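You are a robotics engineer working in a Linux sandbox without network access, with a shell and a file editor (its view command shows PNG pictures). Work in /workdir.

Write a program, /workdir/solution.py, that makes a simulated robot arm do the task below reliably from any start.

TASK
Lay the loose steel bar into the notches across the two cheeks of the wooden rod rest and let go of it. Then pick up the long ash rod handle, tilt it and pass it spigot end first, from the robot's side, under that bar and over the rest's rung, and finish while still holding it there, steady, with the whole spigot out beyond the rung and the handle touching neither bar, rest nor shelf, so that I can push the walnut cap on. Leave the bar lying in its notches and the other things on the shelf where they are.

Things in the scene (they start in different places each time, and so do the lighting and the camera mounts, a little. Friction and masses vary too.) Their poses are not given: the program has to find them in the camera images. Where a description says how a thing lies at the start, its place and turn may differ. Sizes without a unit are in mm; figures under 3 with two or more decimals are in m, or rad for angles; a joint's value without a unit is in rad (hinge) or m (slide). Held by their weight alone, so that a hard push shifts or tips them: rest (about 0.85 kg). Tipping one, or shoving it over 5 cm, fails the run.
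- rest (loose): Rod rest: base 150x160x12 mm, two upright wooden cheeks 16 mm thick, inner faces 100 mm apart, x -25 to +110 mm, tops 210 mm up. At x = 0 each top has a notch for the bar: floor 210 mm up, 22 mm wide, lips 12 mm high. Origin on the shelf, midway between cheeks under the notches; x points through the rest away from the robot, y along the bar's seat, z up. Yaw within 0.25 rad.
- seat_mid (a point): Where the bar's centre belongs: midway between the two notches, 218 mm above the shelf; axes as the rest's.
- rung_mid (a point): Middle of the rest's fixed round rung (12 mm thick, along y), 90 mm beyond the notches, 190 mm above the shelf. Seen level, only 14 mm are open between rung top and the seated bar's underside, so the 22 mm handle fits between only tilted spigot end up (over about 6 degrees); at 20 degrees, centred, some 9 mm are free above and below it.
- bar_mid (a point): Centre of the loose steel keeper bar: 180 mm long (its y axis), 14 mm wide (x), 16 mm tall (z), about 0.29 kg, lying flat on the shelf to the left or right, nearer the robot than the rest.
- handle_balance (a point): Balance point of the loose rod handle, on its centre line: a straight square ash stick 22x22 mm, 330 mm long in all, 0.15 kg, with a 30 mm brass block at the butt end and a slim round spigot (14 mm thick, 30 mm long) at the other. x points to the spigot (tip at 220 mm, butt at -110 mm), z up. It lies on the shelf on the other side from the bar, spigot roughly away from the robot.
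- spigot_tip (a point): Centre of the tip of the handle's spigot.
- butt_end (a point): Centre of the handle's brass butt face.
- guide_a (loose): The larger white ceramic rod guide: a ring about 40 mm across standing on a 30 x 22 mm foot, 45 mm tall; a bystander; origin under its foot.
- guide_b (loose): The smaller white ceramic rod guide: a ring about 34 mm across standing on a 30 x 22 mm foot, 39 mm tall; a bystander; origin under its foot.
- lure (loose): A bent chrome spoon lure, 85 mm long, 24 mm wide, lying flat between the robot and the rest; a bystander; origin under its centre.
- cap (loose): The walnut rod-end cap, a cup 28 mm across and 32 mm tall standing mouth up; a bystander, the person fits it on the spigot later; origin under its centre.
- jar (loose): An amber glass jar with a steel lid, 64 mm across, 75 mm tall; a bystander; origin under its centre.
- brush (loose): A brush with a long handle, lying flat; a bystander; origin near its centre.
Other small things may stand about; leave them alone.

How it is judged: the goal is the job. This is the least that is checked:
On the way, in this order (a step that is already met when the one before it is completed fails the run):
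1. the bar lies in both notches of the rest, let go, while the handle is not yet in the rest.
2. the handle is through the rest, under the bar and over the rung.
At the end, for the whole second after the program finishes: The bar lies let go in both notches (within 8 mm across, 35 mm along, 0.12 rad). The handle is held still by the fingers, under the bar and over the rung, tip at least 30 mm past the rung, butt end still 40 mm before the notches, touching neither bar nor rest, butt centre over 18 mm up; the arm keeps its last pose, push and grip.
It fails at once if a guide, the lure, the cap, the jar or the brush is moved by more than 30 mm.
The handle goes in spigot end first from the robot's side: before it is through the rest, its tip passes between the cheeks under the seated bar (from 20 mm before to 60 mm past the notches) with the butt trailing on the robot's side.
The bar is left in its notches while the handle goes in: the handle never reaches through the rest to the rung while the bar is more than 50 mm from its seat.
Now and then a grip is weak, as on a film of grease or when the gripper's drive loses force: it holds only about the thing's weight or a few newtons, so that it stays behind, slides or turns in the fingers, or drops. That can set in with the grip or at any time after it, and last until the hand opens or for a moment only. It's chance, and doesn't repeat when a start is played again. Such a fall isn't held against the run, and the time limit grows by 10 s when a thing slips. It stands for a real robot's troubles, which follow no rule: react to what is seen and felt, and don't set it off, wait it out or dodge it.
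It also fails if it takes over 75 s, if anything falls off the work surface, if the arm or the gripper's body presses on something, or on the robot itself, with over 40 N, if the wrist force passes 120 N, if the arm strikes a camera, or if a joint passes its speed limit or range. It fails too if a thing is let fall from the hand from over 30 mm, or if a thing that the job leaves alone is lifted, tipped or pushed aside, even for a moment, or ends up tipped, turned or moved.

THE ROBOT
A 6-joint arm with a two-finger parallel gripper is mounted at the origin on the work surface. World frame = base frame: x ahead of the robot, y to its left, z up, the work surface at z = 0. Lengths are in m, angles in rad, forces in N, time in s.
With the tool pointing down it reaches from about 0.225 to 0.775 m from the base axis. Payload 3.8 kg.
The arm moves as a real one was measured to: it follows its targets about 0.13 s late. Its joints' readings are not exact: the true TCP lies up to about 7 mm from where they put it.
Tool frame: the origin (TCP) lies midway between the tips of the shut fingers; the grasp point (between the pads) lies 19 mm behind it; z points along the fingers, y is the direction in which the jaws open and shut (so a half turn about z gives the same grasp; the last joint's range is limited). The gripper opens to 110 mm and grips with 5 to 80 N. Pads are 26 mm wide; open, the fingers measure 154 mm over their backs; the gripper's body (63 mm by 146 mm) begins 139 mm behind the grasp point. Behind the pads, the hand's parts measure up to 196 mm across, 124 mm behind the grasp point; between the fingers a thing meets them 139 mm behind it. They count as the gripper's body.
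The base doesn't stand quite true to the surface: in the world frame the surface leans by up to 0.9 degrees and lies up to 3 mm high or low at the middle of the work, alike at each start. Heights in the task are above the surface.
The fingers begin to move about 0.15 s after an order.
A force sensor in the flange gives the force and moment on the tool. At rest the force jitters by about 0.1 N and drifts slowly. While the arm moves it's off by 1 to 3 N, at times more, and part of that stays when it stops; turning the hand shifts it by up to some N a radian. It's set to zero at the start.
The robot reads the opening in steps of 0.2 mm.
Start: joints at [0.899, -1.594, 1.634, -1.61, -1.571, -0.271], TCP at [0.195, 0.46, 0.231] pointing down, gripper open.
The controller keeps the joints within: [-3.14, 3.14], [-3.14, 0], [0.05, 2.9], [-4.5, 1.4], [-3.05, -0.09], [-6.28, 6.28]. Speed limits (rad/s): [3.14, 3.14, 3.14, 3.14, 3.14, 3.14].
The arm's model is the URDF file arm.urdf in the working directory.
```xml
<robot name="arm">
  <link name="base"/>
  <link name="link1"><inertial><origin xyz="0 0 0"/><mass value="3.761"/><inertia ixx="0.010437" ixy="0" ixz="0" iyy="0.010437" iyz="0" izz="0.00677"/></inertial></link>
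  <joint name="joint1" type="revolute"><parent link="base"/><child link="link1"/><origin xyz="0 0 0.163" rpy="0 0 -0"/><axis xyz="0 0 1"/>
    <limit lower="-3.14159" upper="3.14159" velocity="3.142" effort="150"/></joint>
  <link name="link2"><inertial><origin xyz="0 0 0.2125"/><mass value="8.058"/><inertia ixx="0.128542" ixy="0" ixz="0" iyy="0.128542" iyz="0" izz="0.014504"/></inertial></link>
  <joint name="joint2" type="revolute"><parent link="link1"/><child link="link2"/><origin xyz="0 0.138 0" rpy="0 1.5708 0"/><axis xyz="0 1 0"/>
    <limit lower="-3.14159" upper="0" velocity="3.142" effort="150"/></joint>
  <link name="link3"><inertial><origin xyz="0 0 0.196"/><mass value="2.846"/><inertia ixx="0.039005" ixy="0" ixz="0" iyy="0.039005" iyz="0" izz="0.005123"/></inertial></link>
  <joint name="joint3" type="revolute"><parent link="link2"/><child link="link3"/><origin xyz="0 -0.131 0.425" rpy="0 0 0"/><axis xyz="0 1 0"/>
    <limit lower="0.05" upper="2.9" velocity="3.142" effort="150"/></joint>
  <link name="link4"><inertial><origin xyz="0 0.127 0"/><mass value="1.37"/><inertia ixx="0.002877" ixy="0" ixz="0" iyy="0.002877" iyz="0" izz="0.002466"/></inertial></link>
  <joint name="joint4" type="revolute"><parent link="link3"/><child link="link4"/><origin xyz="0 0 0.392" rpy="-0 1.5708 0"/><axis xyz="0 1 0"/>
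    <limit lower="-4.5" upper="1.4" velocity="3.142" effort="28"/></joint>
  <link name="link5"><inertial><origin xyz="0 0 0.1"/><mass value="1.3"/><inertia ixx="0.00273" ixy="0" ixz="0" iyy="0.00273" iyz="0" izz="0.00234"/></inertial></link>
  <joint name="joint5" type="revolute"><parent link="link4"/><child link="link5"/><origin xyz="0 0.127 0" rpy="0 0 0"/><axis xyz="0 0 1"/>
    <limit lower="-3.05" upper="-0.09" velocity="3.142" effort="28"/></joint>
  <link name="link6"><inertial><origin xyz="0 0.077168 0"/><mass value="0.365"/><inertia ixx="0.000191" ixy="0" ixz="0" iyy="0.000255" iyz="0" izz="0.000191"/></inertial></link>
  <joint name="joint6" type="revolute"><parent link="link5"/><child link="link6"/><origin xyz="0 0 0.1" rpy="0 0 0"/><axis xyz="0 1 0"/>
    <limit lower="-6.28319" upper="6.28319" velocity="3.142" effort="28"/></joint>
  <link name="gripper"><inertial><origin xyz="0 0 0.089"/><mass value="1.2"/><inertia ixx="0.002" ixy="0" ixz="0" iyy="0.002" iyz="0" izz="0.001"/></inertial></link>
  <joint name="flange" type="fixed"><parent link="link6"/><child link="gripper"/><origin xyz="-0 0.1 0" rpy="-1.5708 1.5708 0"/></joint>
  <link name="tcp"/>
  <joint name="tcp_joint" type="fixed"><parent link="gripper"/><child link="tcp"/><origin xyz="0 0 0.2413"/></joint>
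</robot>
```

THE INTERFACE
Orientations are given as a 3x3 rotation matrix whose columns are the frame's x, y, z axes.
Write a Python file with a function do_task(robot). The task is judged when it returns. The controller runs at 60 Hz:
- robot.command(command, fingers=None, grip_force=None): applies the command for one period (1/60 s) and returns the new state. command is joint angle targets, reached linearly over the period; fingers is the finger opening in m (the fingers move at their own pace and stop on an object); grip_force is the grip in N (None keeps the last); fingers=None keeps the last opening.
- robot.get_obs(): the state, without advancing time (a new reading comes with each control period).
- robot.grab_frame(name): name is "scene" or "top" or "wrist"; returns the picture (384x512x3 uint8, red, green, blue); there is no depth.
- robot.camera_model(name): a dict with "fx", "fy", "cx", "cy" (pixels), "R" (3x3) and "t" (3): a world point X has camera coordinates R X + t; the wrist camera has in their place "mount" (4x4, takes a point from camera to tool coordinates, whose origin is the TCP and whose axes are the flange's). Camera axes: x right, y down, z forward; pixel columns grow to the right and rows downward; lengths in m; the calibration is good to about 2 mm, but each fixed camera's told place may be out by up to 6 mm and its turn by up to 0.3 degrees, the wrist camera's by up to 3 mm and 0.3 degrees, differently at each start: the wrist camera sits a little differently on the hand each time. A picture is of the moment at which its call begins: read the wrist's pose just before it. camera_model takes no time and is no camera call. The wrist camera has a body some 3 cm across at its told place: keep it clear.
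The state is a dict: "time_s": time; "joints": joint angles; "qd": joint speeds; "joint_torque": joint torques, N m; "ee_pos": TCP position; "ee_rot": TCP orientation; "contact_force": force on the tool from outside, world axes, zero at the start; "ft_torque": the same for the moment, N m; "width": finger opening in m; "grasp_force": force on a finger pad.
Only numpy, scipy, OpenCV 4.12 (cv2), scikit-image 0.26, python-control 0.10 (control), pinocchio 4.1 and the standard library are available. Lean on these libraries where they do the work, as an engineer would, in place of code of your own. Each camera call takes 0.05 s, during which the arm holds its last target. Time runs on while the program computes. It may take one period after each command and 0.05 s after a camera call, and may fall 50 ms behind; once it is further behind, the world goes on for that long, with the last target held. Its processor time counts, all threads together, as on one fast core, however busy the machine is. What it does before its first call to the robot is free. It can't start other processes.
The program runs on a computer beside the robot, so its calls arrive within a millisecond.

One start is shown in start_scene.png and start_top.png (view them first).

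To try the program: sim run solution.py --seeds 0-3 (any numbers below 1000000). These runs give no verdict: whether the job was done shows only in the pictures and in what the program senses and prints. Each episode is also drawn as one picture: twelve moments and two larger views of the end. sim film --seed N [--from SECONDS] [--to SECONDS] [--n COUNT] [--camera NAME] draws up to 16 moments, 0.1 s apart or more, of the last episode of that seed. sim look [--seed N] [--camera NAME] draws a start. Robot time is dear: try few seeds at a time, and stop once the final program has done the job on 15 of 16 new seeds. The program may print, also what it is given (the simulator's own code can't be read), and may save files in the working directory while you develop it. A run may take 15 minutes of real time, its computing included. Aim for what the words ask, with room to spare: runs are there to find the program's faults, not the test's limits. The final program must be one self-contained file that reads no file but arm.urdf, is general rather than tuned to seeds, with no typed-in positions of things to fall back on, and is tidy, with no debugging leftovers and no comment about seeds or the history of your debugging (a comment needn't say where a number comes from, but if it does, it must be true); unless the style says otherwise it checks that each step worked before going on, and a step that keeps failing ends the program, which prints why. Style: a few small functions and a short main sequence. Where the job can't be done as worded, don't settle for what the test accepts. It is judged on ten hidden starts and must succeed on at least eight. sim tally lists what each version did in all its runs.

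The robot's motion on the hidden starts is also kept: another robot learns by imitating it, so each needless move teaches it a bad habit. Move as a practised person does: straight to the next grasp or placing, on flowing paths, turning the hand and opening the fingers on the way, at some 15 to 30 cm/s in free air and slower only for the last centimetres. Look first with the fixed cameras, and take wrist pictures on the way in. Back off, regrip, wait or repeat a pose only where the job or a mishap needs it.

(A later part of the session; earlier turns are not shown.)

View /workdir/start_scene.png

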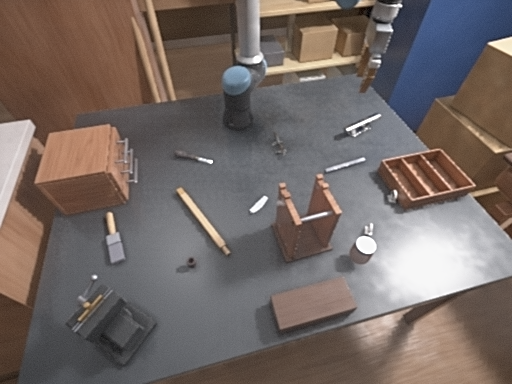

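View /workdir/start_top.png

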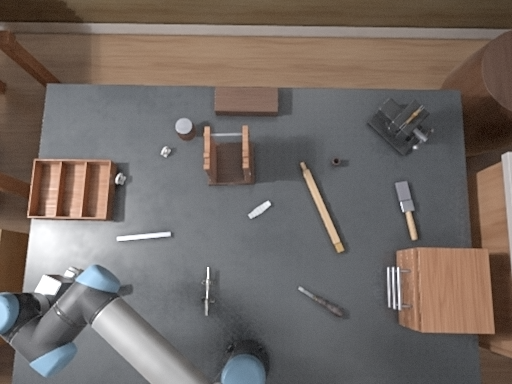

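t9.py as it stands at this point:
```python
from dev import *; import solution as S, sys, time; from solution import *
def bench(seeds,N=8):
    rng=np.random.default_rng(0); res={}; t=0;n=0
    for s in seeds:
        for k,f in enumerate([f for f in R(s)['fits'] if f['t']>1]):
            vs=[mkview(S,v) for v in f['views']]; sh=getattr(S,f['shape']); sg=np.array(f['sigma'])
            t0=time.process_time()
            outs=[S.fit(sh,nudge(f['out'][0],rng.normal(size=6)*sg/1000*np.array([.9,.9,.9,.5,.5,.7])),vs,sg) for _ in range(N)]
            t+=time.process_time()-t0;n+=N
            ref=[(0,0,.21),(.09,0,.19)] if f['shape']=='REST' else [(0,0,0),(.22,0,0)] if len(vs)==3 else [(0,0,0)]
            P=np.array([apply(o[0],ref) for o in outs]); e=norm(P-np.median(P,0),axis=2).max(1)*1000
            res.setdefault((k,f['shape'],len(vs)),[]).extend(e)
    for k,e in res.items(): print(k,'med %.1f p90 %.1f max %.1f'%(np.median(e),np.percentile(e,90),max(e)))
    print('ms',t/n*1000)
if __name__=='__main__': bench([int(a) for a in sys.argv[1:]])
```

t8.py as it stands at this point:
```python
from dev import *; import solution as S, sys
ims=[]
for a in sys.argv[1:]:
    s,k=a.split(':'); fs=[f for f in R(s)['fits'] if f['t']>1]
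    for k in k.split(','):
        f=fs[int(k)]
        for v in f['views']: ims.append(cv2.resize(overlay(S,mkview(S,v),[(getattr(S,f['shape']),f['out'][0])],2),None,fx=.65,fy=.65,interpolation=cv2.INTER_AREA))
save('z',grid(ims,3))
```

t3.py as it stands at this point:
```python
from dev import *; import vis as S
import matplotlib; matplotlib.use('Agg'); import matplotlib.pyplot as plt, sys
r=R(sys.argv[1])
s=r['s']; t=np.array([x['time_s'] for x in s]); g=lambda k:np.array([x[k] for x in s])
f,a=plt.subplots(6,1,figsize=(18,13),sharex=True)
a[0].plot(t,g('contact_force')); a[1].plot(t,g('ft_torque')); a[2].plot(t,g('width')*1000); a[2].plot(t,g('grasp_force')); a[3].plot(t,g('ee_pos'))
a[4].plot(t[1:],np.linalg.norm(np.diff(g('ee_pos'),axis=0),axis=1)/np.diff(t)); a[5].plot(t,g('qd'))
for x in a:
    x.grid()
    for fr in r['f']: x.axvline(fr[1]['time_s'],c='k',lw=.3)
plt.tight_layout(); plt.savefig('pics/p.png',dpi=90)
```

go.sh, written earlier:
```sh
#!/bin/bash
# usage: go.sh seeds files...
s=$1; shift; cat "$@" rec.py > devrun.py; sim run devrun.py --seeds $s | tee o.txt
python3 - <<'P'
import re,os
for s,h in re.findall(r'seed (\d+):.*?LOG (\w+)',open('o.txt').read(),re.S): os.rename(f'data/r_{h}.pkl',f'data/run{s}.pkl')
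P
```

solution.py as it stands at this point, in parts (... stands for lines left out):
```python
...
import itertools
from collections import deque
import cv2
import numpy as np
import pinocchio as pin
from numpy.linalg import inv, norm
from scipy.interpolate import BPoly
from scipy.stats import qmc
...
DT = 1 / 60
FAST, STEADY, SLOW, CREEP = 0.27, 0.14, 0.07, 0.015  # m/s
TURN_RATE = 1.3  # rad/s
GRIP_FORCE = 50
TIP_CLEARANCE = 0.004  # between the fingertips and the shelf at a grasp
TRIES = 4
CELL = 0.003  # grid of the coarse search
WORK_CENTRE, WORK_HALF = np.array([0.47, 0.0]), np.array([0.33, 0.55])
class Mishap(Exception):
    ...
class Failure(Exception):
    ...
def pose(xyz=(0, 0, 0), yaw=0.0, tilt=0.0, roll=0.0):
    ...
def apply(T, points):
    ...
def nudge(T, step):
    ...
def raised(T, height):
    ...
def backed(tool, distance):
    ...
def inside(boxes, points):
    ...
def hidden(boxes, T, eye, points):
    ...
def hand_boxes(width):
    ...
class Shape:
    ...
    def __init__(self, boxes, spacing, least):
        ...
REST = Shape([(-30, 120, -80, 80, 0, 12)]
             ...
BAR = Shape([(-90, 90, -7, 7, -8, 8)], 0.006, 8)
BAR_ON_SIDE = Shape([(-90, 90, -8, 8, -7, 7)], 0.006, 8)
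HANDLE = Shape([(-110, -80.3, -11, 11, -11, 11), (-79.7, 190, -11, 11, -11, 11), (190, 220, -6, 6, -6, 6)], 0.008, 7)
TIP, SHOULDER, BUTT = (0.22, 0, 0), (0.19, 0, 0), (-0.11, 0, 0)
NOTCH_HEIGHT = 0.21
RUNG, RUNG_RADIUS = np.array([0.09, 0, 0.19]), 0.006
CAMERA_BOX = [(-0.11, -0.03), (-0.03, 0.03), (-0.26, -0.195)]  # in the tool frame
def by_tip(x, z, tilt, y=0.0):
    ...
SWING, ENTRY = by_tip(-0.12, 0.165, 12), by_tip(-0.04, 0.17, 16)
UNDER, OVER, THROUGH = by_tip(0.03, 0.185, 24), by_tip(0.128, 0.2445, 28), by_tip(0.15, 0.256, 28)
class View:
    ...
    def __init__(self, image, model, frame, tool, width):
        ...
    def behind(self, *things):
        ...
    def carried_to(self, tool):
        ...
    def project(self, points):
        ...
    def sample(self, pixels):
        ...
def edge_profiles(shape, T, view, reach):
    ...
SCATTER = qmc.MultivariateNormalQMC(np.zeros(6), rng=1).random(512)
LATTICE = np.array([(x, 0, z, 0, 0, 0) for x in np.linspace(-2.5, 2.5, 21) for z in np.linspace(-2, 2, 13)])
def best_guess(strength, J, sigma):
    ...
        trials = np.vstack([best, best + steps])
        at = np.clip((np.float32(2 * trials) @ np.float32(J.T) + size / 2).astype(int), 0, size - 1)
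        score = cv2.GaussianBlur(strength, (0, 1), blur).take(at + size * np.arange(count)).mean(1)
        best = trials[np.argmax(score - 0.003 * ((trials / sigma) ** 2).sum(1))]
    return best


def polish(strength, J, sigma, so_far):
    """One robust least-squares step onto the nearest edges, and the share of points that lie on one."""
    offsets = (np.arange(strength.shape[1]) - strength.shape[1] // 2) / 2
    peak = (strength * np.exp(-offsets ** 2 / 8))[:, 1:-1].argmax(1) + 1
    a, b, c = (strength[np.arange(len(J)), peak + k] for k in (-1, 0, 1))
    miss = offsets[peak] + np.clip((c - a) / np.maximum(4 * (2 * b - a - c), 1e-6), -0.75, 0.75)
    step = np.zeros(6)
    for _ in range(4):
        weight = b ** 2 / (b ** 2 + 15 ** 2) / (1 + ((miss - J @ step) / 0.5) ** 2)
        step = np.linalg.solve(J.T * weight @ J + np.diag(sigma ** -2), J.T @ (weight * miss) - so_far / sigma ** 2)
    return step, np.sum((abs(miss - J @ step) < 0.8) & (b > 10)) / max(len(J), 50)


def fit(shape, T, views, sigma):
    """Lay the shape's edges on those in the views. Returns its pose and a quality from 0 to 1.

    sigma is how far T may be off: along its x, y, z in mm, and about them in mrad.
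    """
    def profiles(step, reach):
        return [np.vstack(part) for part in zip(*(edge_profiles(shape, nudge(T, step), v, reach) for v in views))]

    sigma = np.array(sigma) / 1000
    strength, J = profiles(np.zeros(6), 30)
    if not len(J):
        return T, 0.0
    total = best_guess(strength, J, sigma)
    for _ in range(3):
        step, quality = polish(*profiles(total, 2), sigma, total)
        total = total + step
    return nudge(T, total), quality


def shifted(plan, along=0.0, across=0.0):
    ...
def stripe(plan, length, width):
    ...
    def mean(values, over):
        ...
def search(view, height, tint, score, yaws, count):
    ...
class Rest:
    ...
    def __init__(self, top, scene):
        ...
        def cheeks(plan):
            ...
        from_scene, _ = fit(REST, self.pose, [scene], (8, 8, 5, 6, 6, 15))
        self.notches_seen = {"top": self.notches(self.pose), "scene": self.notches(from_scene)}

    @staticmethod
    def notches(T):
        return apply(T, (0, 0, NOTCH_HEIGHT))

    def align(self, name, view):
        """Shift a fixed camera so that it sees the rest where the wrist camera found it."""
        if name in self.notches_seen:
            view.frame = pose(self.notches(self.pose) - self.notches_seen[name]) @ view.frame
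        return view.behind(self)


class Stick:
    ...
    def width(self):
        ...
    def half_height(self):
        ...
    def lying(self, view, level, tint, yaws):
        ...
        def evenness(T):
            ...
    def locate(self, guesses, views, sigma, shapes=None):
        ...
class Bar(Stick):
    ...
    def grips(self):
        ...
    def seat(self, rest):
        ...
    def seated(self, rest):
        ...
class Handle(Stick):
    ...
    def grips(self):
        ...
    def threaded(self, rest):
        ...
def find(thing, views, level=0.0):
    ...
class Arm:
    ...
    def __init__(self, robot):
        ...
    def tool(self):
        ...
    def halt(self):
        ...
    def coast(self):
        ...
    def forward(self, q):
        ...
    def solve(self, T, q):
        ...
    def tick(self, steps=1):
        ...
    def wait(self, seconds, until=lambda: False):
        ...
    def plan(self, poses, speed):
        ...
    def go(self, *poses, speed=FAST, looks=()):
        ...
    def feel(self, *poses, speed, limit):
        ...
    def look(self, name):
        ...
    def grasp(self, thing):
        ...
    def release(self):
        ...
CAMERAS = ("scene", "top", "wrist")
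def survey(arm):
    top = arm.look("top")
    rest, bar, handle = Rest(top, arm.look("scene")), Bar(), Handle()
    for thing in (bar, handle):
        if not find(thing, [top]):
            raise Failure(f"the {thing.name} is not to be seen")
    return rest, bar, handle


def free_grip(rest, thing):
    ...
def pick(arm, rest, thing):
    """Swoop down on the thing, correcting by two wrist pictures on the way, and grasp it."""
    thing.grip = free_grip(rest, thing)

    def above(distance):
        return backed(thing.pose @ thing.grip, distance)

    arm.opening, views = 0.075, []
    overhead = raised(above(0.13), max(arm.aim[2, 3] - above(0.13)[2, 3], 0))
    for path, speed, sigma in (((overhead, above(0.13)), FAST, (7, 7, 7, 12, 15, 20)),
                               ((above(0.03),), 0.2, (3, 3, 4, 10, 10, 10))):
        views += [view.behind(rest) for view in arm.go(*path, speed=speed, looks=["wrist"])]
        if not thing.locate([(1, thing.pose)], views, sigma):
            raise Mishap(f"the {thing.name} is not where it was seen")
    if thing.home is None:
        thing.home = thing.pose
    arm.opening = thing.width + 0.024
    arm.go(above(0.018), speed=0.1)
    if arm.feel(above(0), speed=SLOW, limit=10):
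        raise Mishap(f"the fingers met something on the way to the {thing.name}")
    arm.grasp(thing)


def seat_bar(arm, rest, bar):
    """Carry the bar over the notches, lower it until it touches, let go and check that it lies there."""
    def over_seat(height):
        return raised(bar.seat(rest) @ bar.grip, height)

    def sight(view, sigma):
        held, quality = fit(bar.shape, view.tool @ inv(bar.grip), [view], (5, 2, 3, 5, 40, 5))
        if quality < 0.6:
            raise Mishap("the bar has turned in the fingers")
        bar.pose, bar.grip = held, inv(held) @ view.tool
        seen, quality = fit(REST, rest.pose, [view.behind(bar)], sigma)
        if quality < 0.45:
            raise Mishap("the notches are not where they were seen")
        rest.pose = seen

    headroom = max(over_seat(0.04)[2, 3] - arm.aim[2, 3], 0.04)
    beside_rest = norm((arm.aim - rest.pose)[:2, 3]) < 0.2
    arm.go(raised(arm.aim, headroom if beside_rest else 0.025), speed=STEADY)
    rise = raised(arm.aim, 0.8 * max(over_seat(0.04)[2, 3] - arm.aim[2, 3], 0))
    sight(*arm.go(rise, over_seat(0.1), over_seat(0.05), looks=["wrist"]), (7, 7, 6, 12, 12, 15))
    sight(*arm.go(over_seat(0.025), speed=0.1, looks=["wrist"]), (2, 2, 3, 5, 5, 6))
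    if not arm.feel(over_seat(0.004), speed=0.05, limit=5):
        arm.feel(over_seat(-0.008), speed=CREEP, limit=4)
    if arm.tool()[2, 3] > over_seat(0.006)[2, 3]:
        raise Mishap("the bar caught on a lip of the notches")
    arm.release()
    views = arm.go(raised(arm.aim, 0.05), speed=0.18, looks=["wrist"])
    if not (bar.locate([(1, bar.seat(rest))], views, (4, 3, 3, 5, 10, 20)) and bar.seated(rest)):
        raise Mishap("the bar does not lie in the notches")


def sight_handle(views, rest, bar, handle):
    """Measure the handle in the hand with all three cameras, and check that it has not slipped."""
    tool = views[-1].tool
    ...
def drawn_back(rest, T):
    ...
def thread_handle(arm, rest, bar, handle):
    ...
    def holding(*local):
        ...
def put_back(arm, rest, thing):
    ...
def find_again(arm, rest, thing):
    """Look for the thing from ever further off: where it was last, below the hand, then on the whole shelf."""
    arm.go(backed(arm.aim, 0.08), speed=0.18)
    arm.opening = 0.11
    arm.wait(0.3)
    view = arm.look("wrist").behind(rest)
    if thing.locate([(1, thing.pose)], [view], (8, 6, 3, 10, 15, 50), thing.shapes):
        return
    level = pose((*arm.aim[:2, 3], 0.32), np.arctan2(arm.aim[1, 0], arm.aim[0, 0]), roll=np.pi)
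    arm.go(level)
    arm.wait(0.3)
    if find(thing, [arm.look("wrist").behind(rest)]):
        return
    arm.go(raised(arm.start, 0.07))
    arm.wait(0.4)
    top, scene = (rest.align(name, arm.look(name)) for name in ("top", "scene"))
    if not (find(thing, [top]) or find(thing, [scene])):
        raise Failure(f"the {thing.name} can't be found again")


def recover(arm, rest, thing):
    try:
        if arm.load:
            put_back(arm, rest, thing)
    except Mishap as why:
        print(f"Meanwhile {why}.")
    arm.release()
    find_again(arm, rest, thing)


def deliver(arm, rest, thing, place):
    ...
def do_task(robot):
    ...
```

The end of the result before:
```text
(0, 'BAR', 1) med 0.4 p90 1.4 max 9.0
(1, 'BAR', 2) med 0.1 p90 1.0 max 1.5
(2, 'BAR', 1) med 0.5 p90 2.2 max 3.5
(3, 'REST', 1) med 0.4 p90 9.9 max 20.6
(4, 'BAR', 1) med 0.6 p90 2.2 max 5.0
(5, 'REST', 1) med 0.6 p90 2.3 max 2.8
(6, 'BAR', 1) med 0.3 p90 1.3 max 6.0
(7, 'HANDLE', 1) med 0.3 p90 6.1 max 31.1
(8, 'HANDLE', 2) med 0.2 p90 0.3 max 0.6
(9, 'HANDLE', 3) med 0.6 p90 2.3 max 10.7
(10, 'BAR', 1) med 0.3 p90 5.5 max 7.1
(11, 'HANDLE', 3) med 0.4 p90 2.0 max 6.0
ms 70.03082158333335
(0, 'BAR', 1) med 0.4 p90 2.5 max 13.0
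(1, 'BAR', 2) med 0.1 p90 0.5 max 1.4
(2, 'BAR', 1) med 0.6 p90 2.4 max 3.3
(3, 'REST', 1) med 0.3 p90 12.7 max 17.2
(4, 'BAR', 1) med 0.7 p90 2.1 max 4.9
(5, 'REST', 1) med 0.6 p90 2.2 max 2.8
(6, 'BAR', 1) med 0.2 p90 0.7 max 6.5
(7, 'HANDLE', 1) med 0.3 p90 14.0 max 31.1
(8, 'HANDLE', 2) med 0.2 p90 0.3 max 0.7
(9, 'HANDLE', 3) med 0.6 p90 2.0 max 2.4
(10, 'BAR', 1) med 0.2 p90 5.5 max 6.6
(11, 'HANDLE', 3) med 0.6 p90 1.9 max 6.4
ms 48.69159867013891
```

```bash
cd /workdir; cat > t10.py <<'E'
from t9 import *
SC = qmc.MultivariateNormalQMC(np.zeros(6), rng=1).random(1024)
def mk(stages,dog,sat,pen):
  def best_guess(strength, J, sigma):
    strength = (strength / (strength + sat)).astype(np.float32)
    count, size = strength.shape
    if dog: strength = strength-dog*cv2.GaussianBlur(strength,(0,1),12)
    best = np.zeros((1,6))
    for spread, n, blur, keep in stages:
        cov = inv(J.T @ J / (count*spread**2) + np.diag(sigma ** -2))
        steps = np.vstack([np.zeros(6),SC[:n] @ np.linalg.cholesky(cov).T])
        trials = (best[:,None] + steps).reshape(-1,6)
        at = np.clip((np.float32(2 * trials) @ np.float32(J.T) + size / 2).astype(int), 0, size - 1)
        score = cv2.GaussianBlur(strength, (0, 1), blur).take(at + size * np.arange(count)).mean(1) - pen * ((trials / sigma) ** 2).sum(1)
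        if len(best)==1: best=trials[np.argsort(-score)[:keep]]
        else:
            score=score.reshape(len(best),-1); t=trials.reshape(len(best),-1,6)[np.arange(len(best)),score.argmax(1)]
            best=t[np.argsort(-score.max(1))[:keep]]
    return best[0]
  return best_guess
A=((99,1024,4,16),(1.2,48,2.5,8),(.7,64,1.5,4),(.4,128,1,2),(.25,128,.8,1))
B=((99,768,5,12),(1.5,48,3,8),(.8,48,2,4),(.5,96,1,2),(.25,128,.8,1))
import multiprocessing as mp, io, contextlib
def run(a):
    S.best_guess=mk(*a); o=io.StringIO()
    with contextlib.redirect_stdout(o): bench([1,2,3],12)
    return o.getvalue()
V=[(A,0,25,.003),(A,.8,25,.002),(B,.8,25,.002),(A,.8,40,.002)]
for a,o in zip(V,mp.Pool(4).map(run,V)): print(a[1:]);print(o)
E
OMP_NUM_THREADS=1 OPENBLAS_NUM_THREADS=1 python3 t10.py
```

```text
(0, 25, 0.003)
(0, 'BAR', 1) med 0.6 p90 7.8 max 17.6
(1, 'BAR', 2) med 0.2 p90 0.5 max 1.7
(2, 'BAR', 1) med 0.9 p90 2.0 max 3.4
(3, 'REST', 1) med 0.3 p90 3.2 max 22.0
(4, 'BAR', 1) med 0.7 p90 1.5 max 2.0
(5, 'REST', 1) med 0.6 p90 2.1 max 3.3
(6, 'BAR', 1) med 0.2 p90 0.6 max 1.9
(7, 'HANDLE', 1) med 0.3 p90 2.8 max 15.8
(8, 'HANDLE', 2) med 0.2 p90 0.3 max 0.8
(9, 'HANDLE', 3) med 0.7 p90 1.3 max 1.5
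(10, 'BAR', 1) med 0.2 p90 0.5 max 5.4
(11, 'HANDLE', 3) med 0.4 p90 3.5 max 5.4
ms 28.82737056481481

(0.8, 25, 0.002)
(0, 'BAR', 1) med 0.7 p90 7.9 max 17.7
(1, 'BAR', 2) med 0.2 p90 0.5 max 1.6
(2, 'BAR', 1) med 0.9 p90 2.0 max 3.4
(3, 'REST', 1) med 0.3 p90 2.2 max 25.6
(4, 'BAR', 1) med 0.7 p90 1.5 max 2.0
(5, 'REST', 1) med 0.7 p90 2.2 max 3.3
(6, 'BAR', 1) med 0.2 p90 1.0 max 4.3
(7, 'HANDLE', 1) med 0.3 p90 5.9 max 15.8
(8, 'HANDLE', 2) med 0.2 p90 0.4 max 0.8
(9, 'HANDLE', 3) med 0.8 p90 1.3 max 1.7
(10, 'BAR', 1) med 0.2 p90 0.4 max 4.9
(11, 'HANDLE', 3) med 0.3 p90 4.6 max 6.3
ms 29.895191958333342

(0.8, 25, 0.002)
(0, 'BAR', 1) med 0.6 p90 11.4 max 17.6
(1, 'BAR', 2) med 0.2 p90 0.6 max 1.6
(2, 'BAR', 1) med 0.9 p90 1.9 max 3.5
(3, 'REST', 1) med 0.3 p90 1.8 max 24.4
(4, 'BAR', 1) med 0.7 p90 1.2 max 1.6
(5, 'REST', 1) med 0.6 p90 2.2 max 3.3
(6, 'BAR', 1) med 0.2 p90 0.4 max 1.4
(7, 'HANDLE', 1) med 0.2 p90 2.2 max 16.2
(8, 'HANDLE', 2) med 0.2 p90 0.4 max 0.8
(9, 'HANDLE', 3) med 0.7 p90 1.3 max 1.7
(10, 'BAR', 1) med 0.2 p90 0.4 max 5.4
(11, 'HANDLE', 3) med 0.6 p90 3.1 max 4.6
ms 28.465489990740735

(0.8, 40, 0.002)
(0, 'BAR', 1) med 0.6 p90 7.9 max 17.5
(1, 'BAR', 2) med 0.2 p90 0.5 max 1.7
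(2, 'BAR', 1) med 1.0 p90 2.0 max 3.4
(3, 'REST', 1) med 0.3 p90 2.6 max 22.3
(4, 'BAR', 1) med 0.7 p90 1.5 max 2.0
(5, 'REST', 1) med 0.6 p90 2.2 max 3.3
(6, 'BAR', 1) med 0.2 p90 0.6 max 4.3
(7, 'HANDLE', 1) med 0.3 p90 4.8 max 15.8
(8, 'HANDLE', 2) med 0.2 p90 0.4 max 0.8
(9, 'HANDLE', 3) med 0.6 p90 1.5 max 1.6
(10, 'BAR', 1) med 0.2 p90 0.4 max 5.4
(11, 'HANDLE', 3) med 0.4 p90 4.6 max 5.4
ms 29.46189468518519
```

```bash
cd /workdir; python3 - <<'E'
s=open('solution.py').read()
a=s.index('SCATTER ='); b=s.index('def polish')
s=s[:a]+'''SCATTER = np.vstack([np.zeros(6), qmc.MultivariateNormalQMC(np.zeros(6), rng=1).random(1024)])


def best_guess(strength, J, sigma, so_far, reach):
    """The nudge that puts most points on edges: a beam search with ever narrower clouds of trials."""
    count, size = strength.shape
    strength = (strength / (strength + 25)).astype(np.float32)
    strength -= 0.8 * cv2.GaussianBlur(strength, (0, 1), 12)  # so that wood grain doesn't pass for an edge
    beam = np.zeros((1, 6))
    for pixels, trials, blur, keep in ((reach, 768, min(reach, 5), 10), (1.5, 48, 2.5, 5), (0.6, 96, 1.2, 1)):
        spread = np.linalg.cholesky(inv(J.T @ J / (count * pixels ** 2) + np.diag(sigma ** -2)))
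        steps = (beam[:, None] + SCATTER[:trials] @ spread.T).reshape(-1, 6)
        at = np.clip((np.float32(2 * steps) @ np.float32(J.T) + size / 2).astype(int), 0, size - 1)
        score = cv2.GaussianBlur(strength, (0, 1), blur).take(at + size * np.arange(count)).mean(1)
        score -= 0.002 * (((so_far + steps) / sigma) ** 2).sum(1)
        beam = steps[np.argsort(-score)[:keep]]
    return beam[0]


'''+s[b:]
a=s.index('    sigma = np.array(sigma) / 1000'); b=s.index('    for _ in range(3):\n        step, q')
s=s[:a]+'''    sigma, total = np.array(sigma) / 1000, np.zeros(6)
    for reach, spread in ((30, 30), (16, 2.5)):
        strength, J = profiles(total, reach)
        if not len(J):
            return T, 0.0
        total = total + best_guess(strength, J, sigma, total, spread)
'''+s[b:]
s=s.replace("so_far, reach):\n    \"\"\"The nudge","so_far, first_spread):\n    \"\"\"The nudge").replace("    for pixels, trials, blur, keep in ((reach, 768, min(reach, 5), 10), (1.5, 48, 2.5, 5), (0.6, 96, 1.2, 1)):","    stages = ((first_spread, 768, min(first_spread, 5), 10), (1.5, 48, 2.5, 5), (0.6, 96, 1.2, 1))\n    for pixels, trials, blur, keep in stages:")
open('solution.py','w').write(s)
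E
OMP_NUM_THREADS=1 OPENBLAS_NUM_THREADS=1 python3 -c "
from t9 import *
bench([1,2,3],20)"
```

```text
(0, 'BAR', 1) med 0.7 p90 1.9 max 16.8
(1, 'BAR', 2) med 0.4 p90 0.9 max 1.7
(2, 'BAR', 1) med 0.8 p90 2.0 max 6.2
(3, 'REST', 1) med 0.3 p90 1.8 max 38.2
(4, 'BAR', 1) med 0.8 p90 1.8 max 2.4
(5, 'REST', 1) med 0.5 p90 1.7 max 3.7
(6, 'BAR', 1) med 0.2 p90 0.7 max 2.1
(7, 'HANDLE', 1) med 0.3 p90 0.6 max 18.1
(8, 'HANDLE', 2) med 0.2 p90 0.5 max 0.9
(9, 'HANDLE', 3) med 0.7 p90 1.7 max 2.3
(10, 'BAR', 1) med 0.1 p90 0.4 max 6.4
(11, 'HANDLE', 3) med 0.5 p90 2.0 max 5.1
ms 36.73140587083334
```

```bash
cd /workdir; python3 - <<'E'
s=open('solution.py').read()
def rep(a,b):
    global s
    assert s.count(a)==1,a
    s=s.replace(a,b)
a=s.index('    def sight(view, sigma):'); b=s.index('    arm.release()\n    views = arm.go(raised(arm.aim, 0.05)')
s=s[:a]+'''    headroom = max(over_seat(0.04)[2, 3] - arm.aim[2, 3], 0.04)
    beside_rest = norm((arm.aim - rest.pose)[:2, 3]) < 0.2
    arm.go(raised(arm.aim, headroom if beside_rest else 0.025), speed=STEADY)
    rise = raised(arm.aim, 0.8 * max(over_seat(0.04)[2, 3] - arm.aim[2, 3], 0))
    views = arm.go(rise, over_seat(0.1), over_seat(0.06), looks=["wrist"])
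    sight_notches(views, rest, bar, (7, 7, 6, 12, 12, 15))
    views += arm.go(over_seat(0.022), speed=0.1, looks=["wrist"])
    if not sight_notches(views, rest, bar, (4, 4, 4, 6, 6, 10)):
        raise Mishap("the notches are not where they were seen")
    if not arm.feel(over_seat(0.018), over_seat(0.018), over_seat(0.004), speed=0.05, limit=5):
        arm.feel(over_seat(-0.008), speed=CREEP, limit=4)
    if arm.tool()[2, 3] > over_seat(0.008)[2, 3]:
        raise Mishap("the bar caught on a lip of the notches")
'''+s[b:]
rep('def seat_bar(','''def sight_notches(views, rest, bar, sigma):
    """Measure the held bar and the rest with the same camera, so that its errors cancel."""
    view = views[-1]
    bar.pose, quality = fit(bar.shape, view.tool @ inv(bar.grip), [view], (4, 2, 2, 3, 5, 4))
    if quality < 0.55:
        raise Mishap("the bar has turned in the fingers")
    bar.grip = inv(bar.pose) @ view.tool
    view.behind(bar)
    return rest.refine(views, sigma)


def seat_bar(''')
rep('''    def align(self, name''','''    def refine(self, views, sigma):
        seen, quality = fit(REST, self.pose, views, sigma)
        if quality > 0.45:
            self.pose = seen
        return quality > 0.45

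    def align(self, name''')
rep('''    for path, speed, sigma in (((overhead, above(0.13)), FAST, (7, 7, 7, 12, 15, 20)),
                               ((above(0.03),), 0.2, (3, 3, 4, 10, 10, 10))):
        views += [view.behind(rest) for view in arm.go(*path, speed=speed, looks=["wrist"])]
        if not thing.locate([(1, thing.pose)], views, sigma):
            raise Mishap(f"the {thing.name} is not where it was seen")
''','''    views = arm.go(overhead, above(0.13), looks=["wrist"])
    thing.locate([(1, thing.pose)], [views[0].behind(rest)], (8, 8, 7, 10, 15, 20))
    views += arm.go(above(0.03), speed=0.2, looks=["wrist"])
    if not thing.locate([(1, thing.pose)], [views[0], views[1].behind(rest)], (5, 5, 5, 6, 10, 15)):
        raise Mishap(f"the {thing.name} is not where it was seen")
''')
rep("arm.opening, views = 0.075, []","arm.opening = 0.075")
rep('''    if not (find(thing, [top]) or find(thing, [scene])):
        raise Failure(f"the {thing.name} can't''','''    if not find(thing, [top]):
        raise Failure(f"the {thing.name} can't''')
open('solution.py','w').write(s)
E
cat > mkhook.sh <<'E'
# mkhook.sh "[(grasp number, seconds after grasp, kind, duration), ...]"
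cat > hook.py <<P

_EV=$1; _H=dict(n=0,t=None,prev=None)
def _hook(o,fingers,force):
    t=o['time_s']
    if fingers==0 and _H['prev']!=0: _H['n']+=1; _H['t']=t; _H['w']=None
    _H['prev']=fingers
    for n,dt,kind,dur in _EV:
        if n==_H['n'] and fingers==0 and dt<t-_H['t']<dt+dur:
            if kind=='drop':
                _H['w']=_H['w'] or o['width']; return _H['w']+.005,force
            return fingers,kind
    return fingers,force
P
E
sh mkhook.sh "[(1,1.6,'drop',.25),(3,4.0,'drop',.3)]"; ./go.sh 4 solution.py hook.py
```

```text
seed 4: ran (44.81 s, 0.76 s of it while the program computed)
  peaks (forces smoothed over 0.04 s; joint_speed as a share of its limit): {'wrist_N': 12.72, 'joint_speed': 0.77}
  printed:
     1.66 BAR     n1 q0.70 [-7.   4.3 -2.1] [ 5. -0.  8.] z5.6 cpu21
     2.17 BAR     n2 q0.81 [ 0.2  0.3 -1.6] [ 3. -6. -4.] z4.0 cpu40
    Trying again: the bar slipped out of the fingers.
     5.99 BAR     n1 q0.00 [ 1.2 -0.7  0.1] [-0. -0. -1.] z4.1 cpu21
     5.99 BAR_ON_SIDE n1 q0.00 [ 1.1 -1.5  0.2] [ 0. -0. -0.] z4.2 cpu19
     6.53 BAR     n1 q0.76 [ 2.3 -0.6 -1.8] [-2.  2. 14.] z6.2 cpu16
     6.53 BAR     n1 q0.58 [ 4.1 -2.   0.4] [-0. -1. -7.] z8.4 cpu12
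     6.53 BAR     n1 q0.50 [3.1 4.6 0.6] [ 0. -1.  6.] z8.6 cpu12
     6.53 BAR     n1 q0.30 [-4.1  4.5 -0.1] [  0.  -0. -29.] z7.9 cpu15
     7.60 BAR     n1 q0.79 [-1.1  0.7 -0.1] [3. 2. 4.] z6.1 cpu23
     8.10 BAR     n2 q0.57 [-0.3 -1.2 -0.3] [-1.  3.  1.] z5.8 cpu33
    Trying again: the bar is not where it was seen.
     8.93 BAR     n1 q0.80 [-0.3 -1.7 -0.1] [-6.  3.  5.] z6.0 cpu24
     8.93 BAR_ON_SIDE n1 q0.97 [-0.  -1.  -0.6] [ 2. -5.  4.] z5.5 cpu28
     9.02 BAR_ON_SIDE n1 q1.00 [ 0.1  0.  -0.6] [-1. -4. -3.] z4.9 cpu19
     9.52 BAR_ON_SIDE n2 q0.99 [ 0.  -0.  -0.4] [ 0. -4. -0.] z4.5 cpu51
    12.85 BAR_ON_SIDE n1 q0.71 [-0.3 -0.6 -0.6] [ 0. -1. -1.] z276.3 cpu16
    12.85 REST    n1 q0.75 [ 7.5  2.  -1.1] [-4. -3.  6.] z-1.2 cpu32
    13.25 BAR_ON_SIDE n1 q0.73 [ 0.2  0.2 -0.3] [-0. -0.  0.] z273.1 cpu21
    13.25 REST    n2 q0.76 [ 0.2 -0.4 -0.4] [-2. -1.  0.] z-1.7 cpu71
    14.68 BAR_ON_SIDE n1 q0.76 [ 0.2  0.2 -0. ] [-0. -3.  3.] z215.3 cpu22
    16.48 HANDLE  n1 q0.70 [ 7.2 -5.7  1.7] [-13. -10.   5.] z11.7 cpu34
    16.98 HANDLE  n2 q0.80 [0.2 0.3 1.3] [-5.  2. -1.] z13.0 cpu31
    19.95 HANDLE  n3 q0.71 [-1.4  2.2  1.7] [  2. -20.   4.] z110.8 cpu53
    Trying again: the handle slipped out of the fingers.
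    23.22 HANDLE  n1 q0.00 [ 0.  -4.9  0.4] [  0.  -1. -46.] z111.2 cpu18
    23.98 HANDLE  n1 q0.57 [-7.8  4.6  0.8] [-1.  0.  9.] z11.8 cpu36
    26.72 HANDLE  n1 q0.73 [-0.6  1.3  0.2] [ 1. -2.  5.] z11.2 cpu36
    29.05 HANDLE  n1 q0.29 [-4.  -6.9  1.6] [ -1.  -0. -13.] z12.8 cpu25
    29.55 HANDLE  n2 q0.24 [-1.4 -5.5 12.4] [ -0.   3. -16.] z23.6 cpu49
    Trying again: the handle is not where it was seen.
    30.38 HANDLE  n1 q0.52 [ -8.1 -11.6   0.8] [  -5.    0. -106.] z12.0 cpu25
    30.50 HANDLE  n1 q0.51 [0.6 0.1 1.2] [-6.  0. -1.] z13.2 cpu27
    31.00 HANDLE  n2 q0.45 [1.5 0.1 4.3] [-2.  0. -0.] z17.6 cpu51
    33.15 HANDLE  n3 q0.17 [ 9.2 -0.4 -0.9] [-0.  4. -1.] z96.2 cpu91
    Trying again: the handle has shifted in the fingers.
    37.32 HANDLE  n1 q0.92 [-4.1  1.   1. ] [-0.  3.  3.] z14.0 cpu27
    37.52 HANDLE  n1 q0.96 [-0.2 -0.  -0.1] [ 0. -1. -0.] z13.9 cpu26
    38.02 HANDLE  n2 q0.94 [0.3 0.  0.2] [-0.  0. -0.] z14.1 cpu44
    41.00 HANDLE  n3 q0.76 [-1.8  2.2  0.2] [  2. -12.   4.] z109.2 cpu77
    43.43 BAR_ON_SIDE n1 q0.11 [ 2.7  3.  -0.9] [-0.  1. -4.] z214.5 cpu20
    Stopped: the bar no longer lies in the notches.
    LOG 2171735514
seed 4 drawn, picture: /workdir/pics/film_45_4.png
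1 run
```

View /workdir/pics/film_45_4.png

```bash
cd /workdir; python3 t8.py 4:4,21,22,23,25,26,28,29; python3 t3.py 4
```

View /workdir/pics/z.png

View /workdir/pics/p.png

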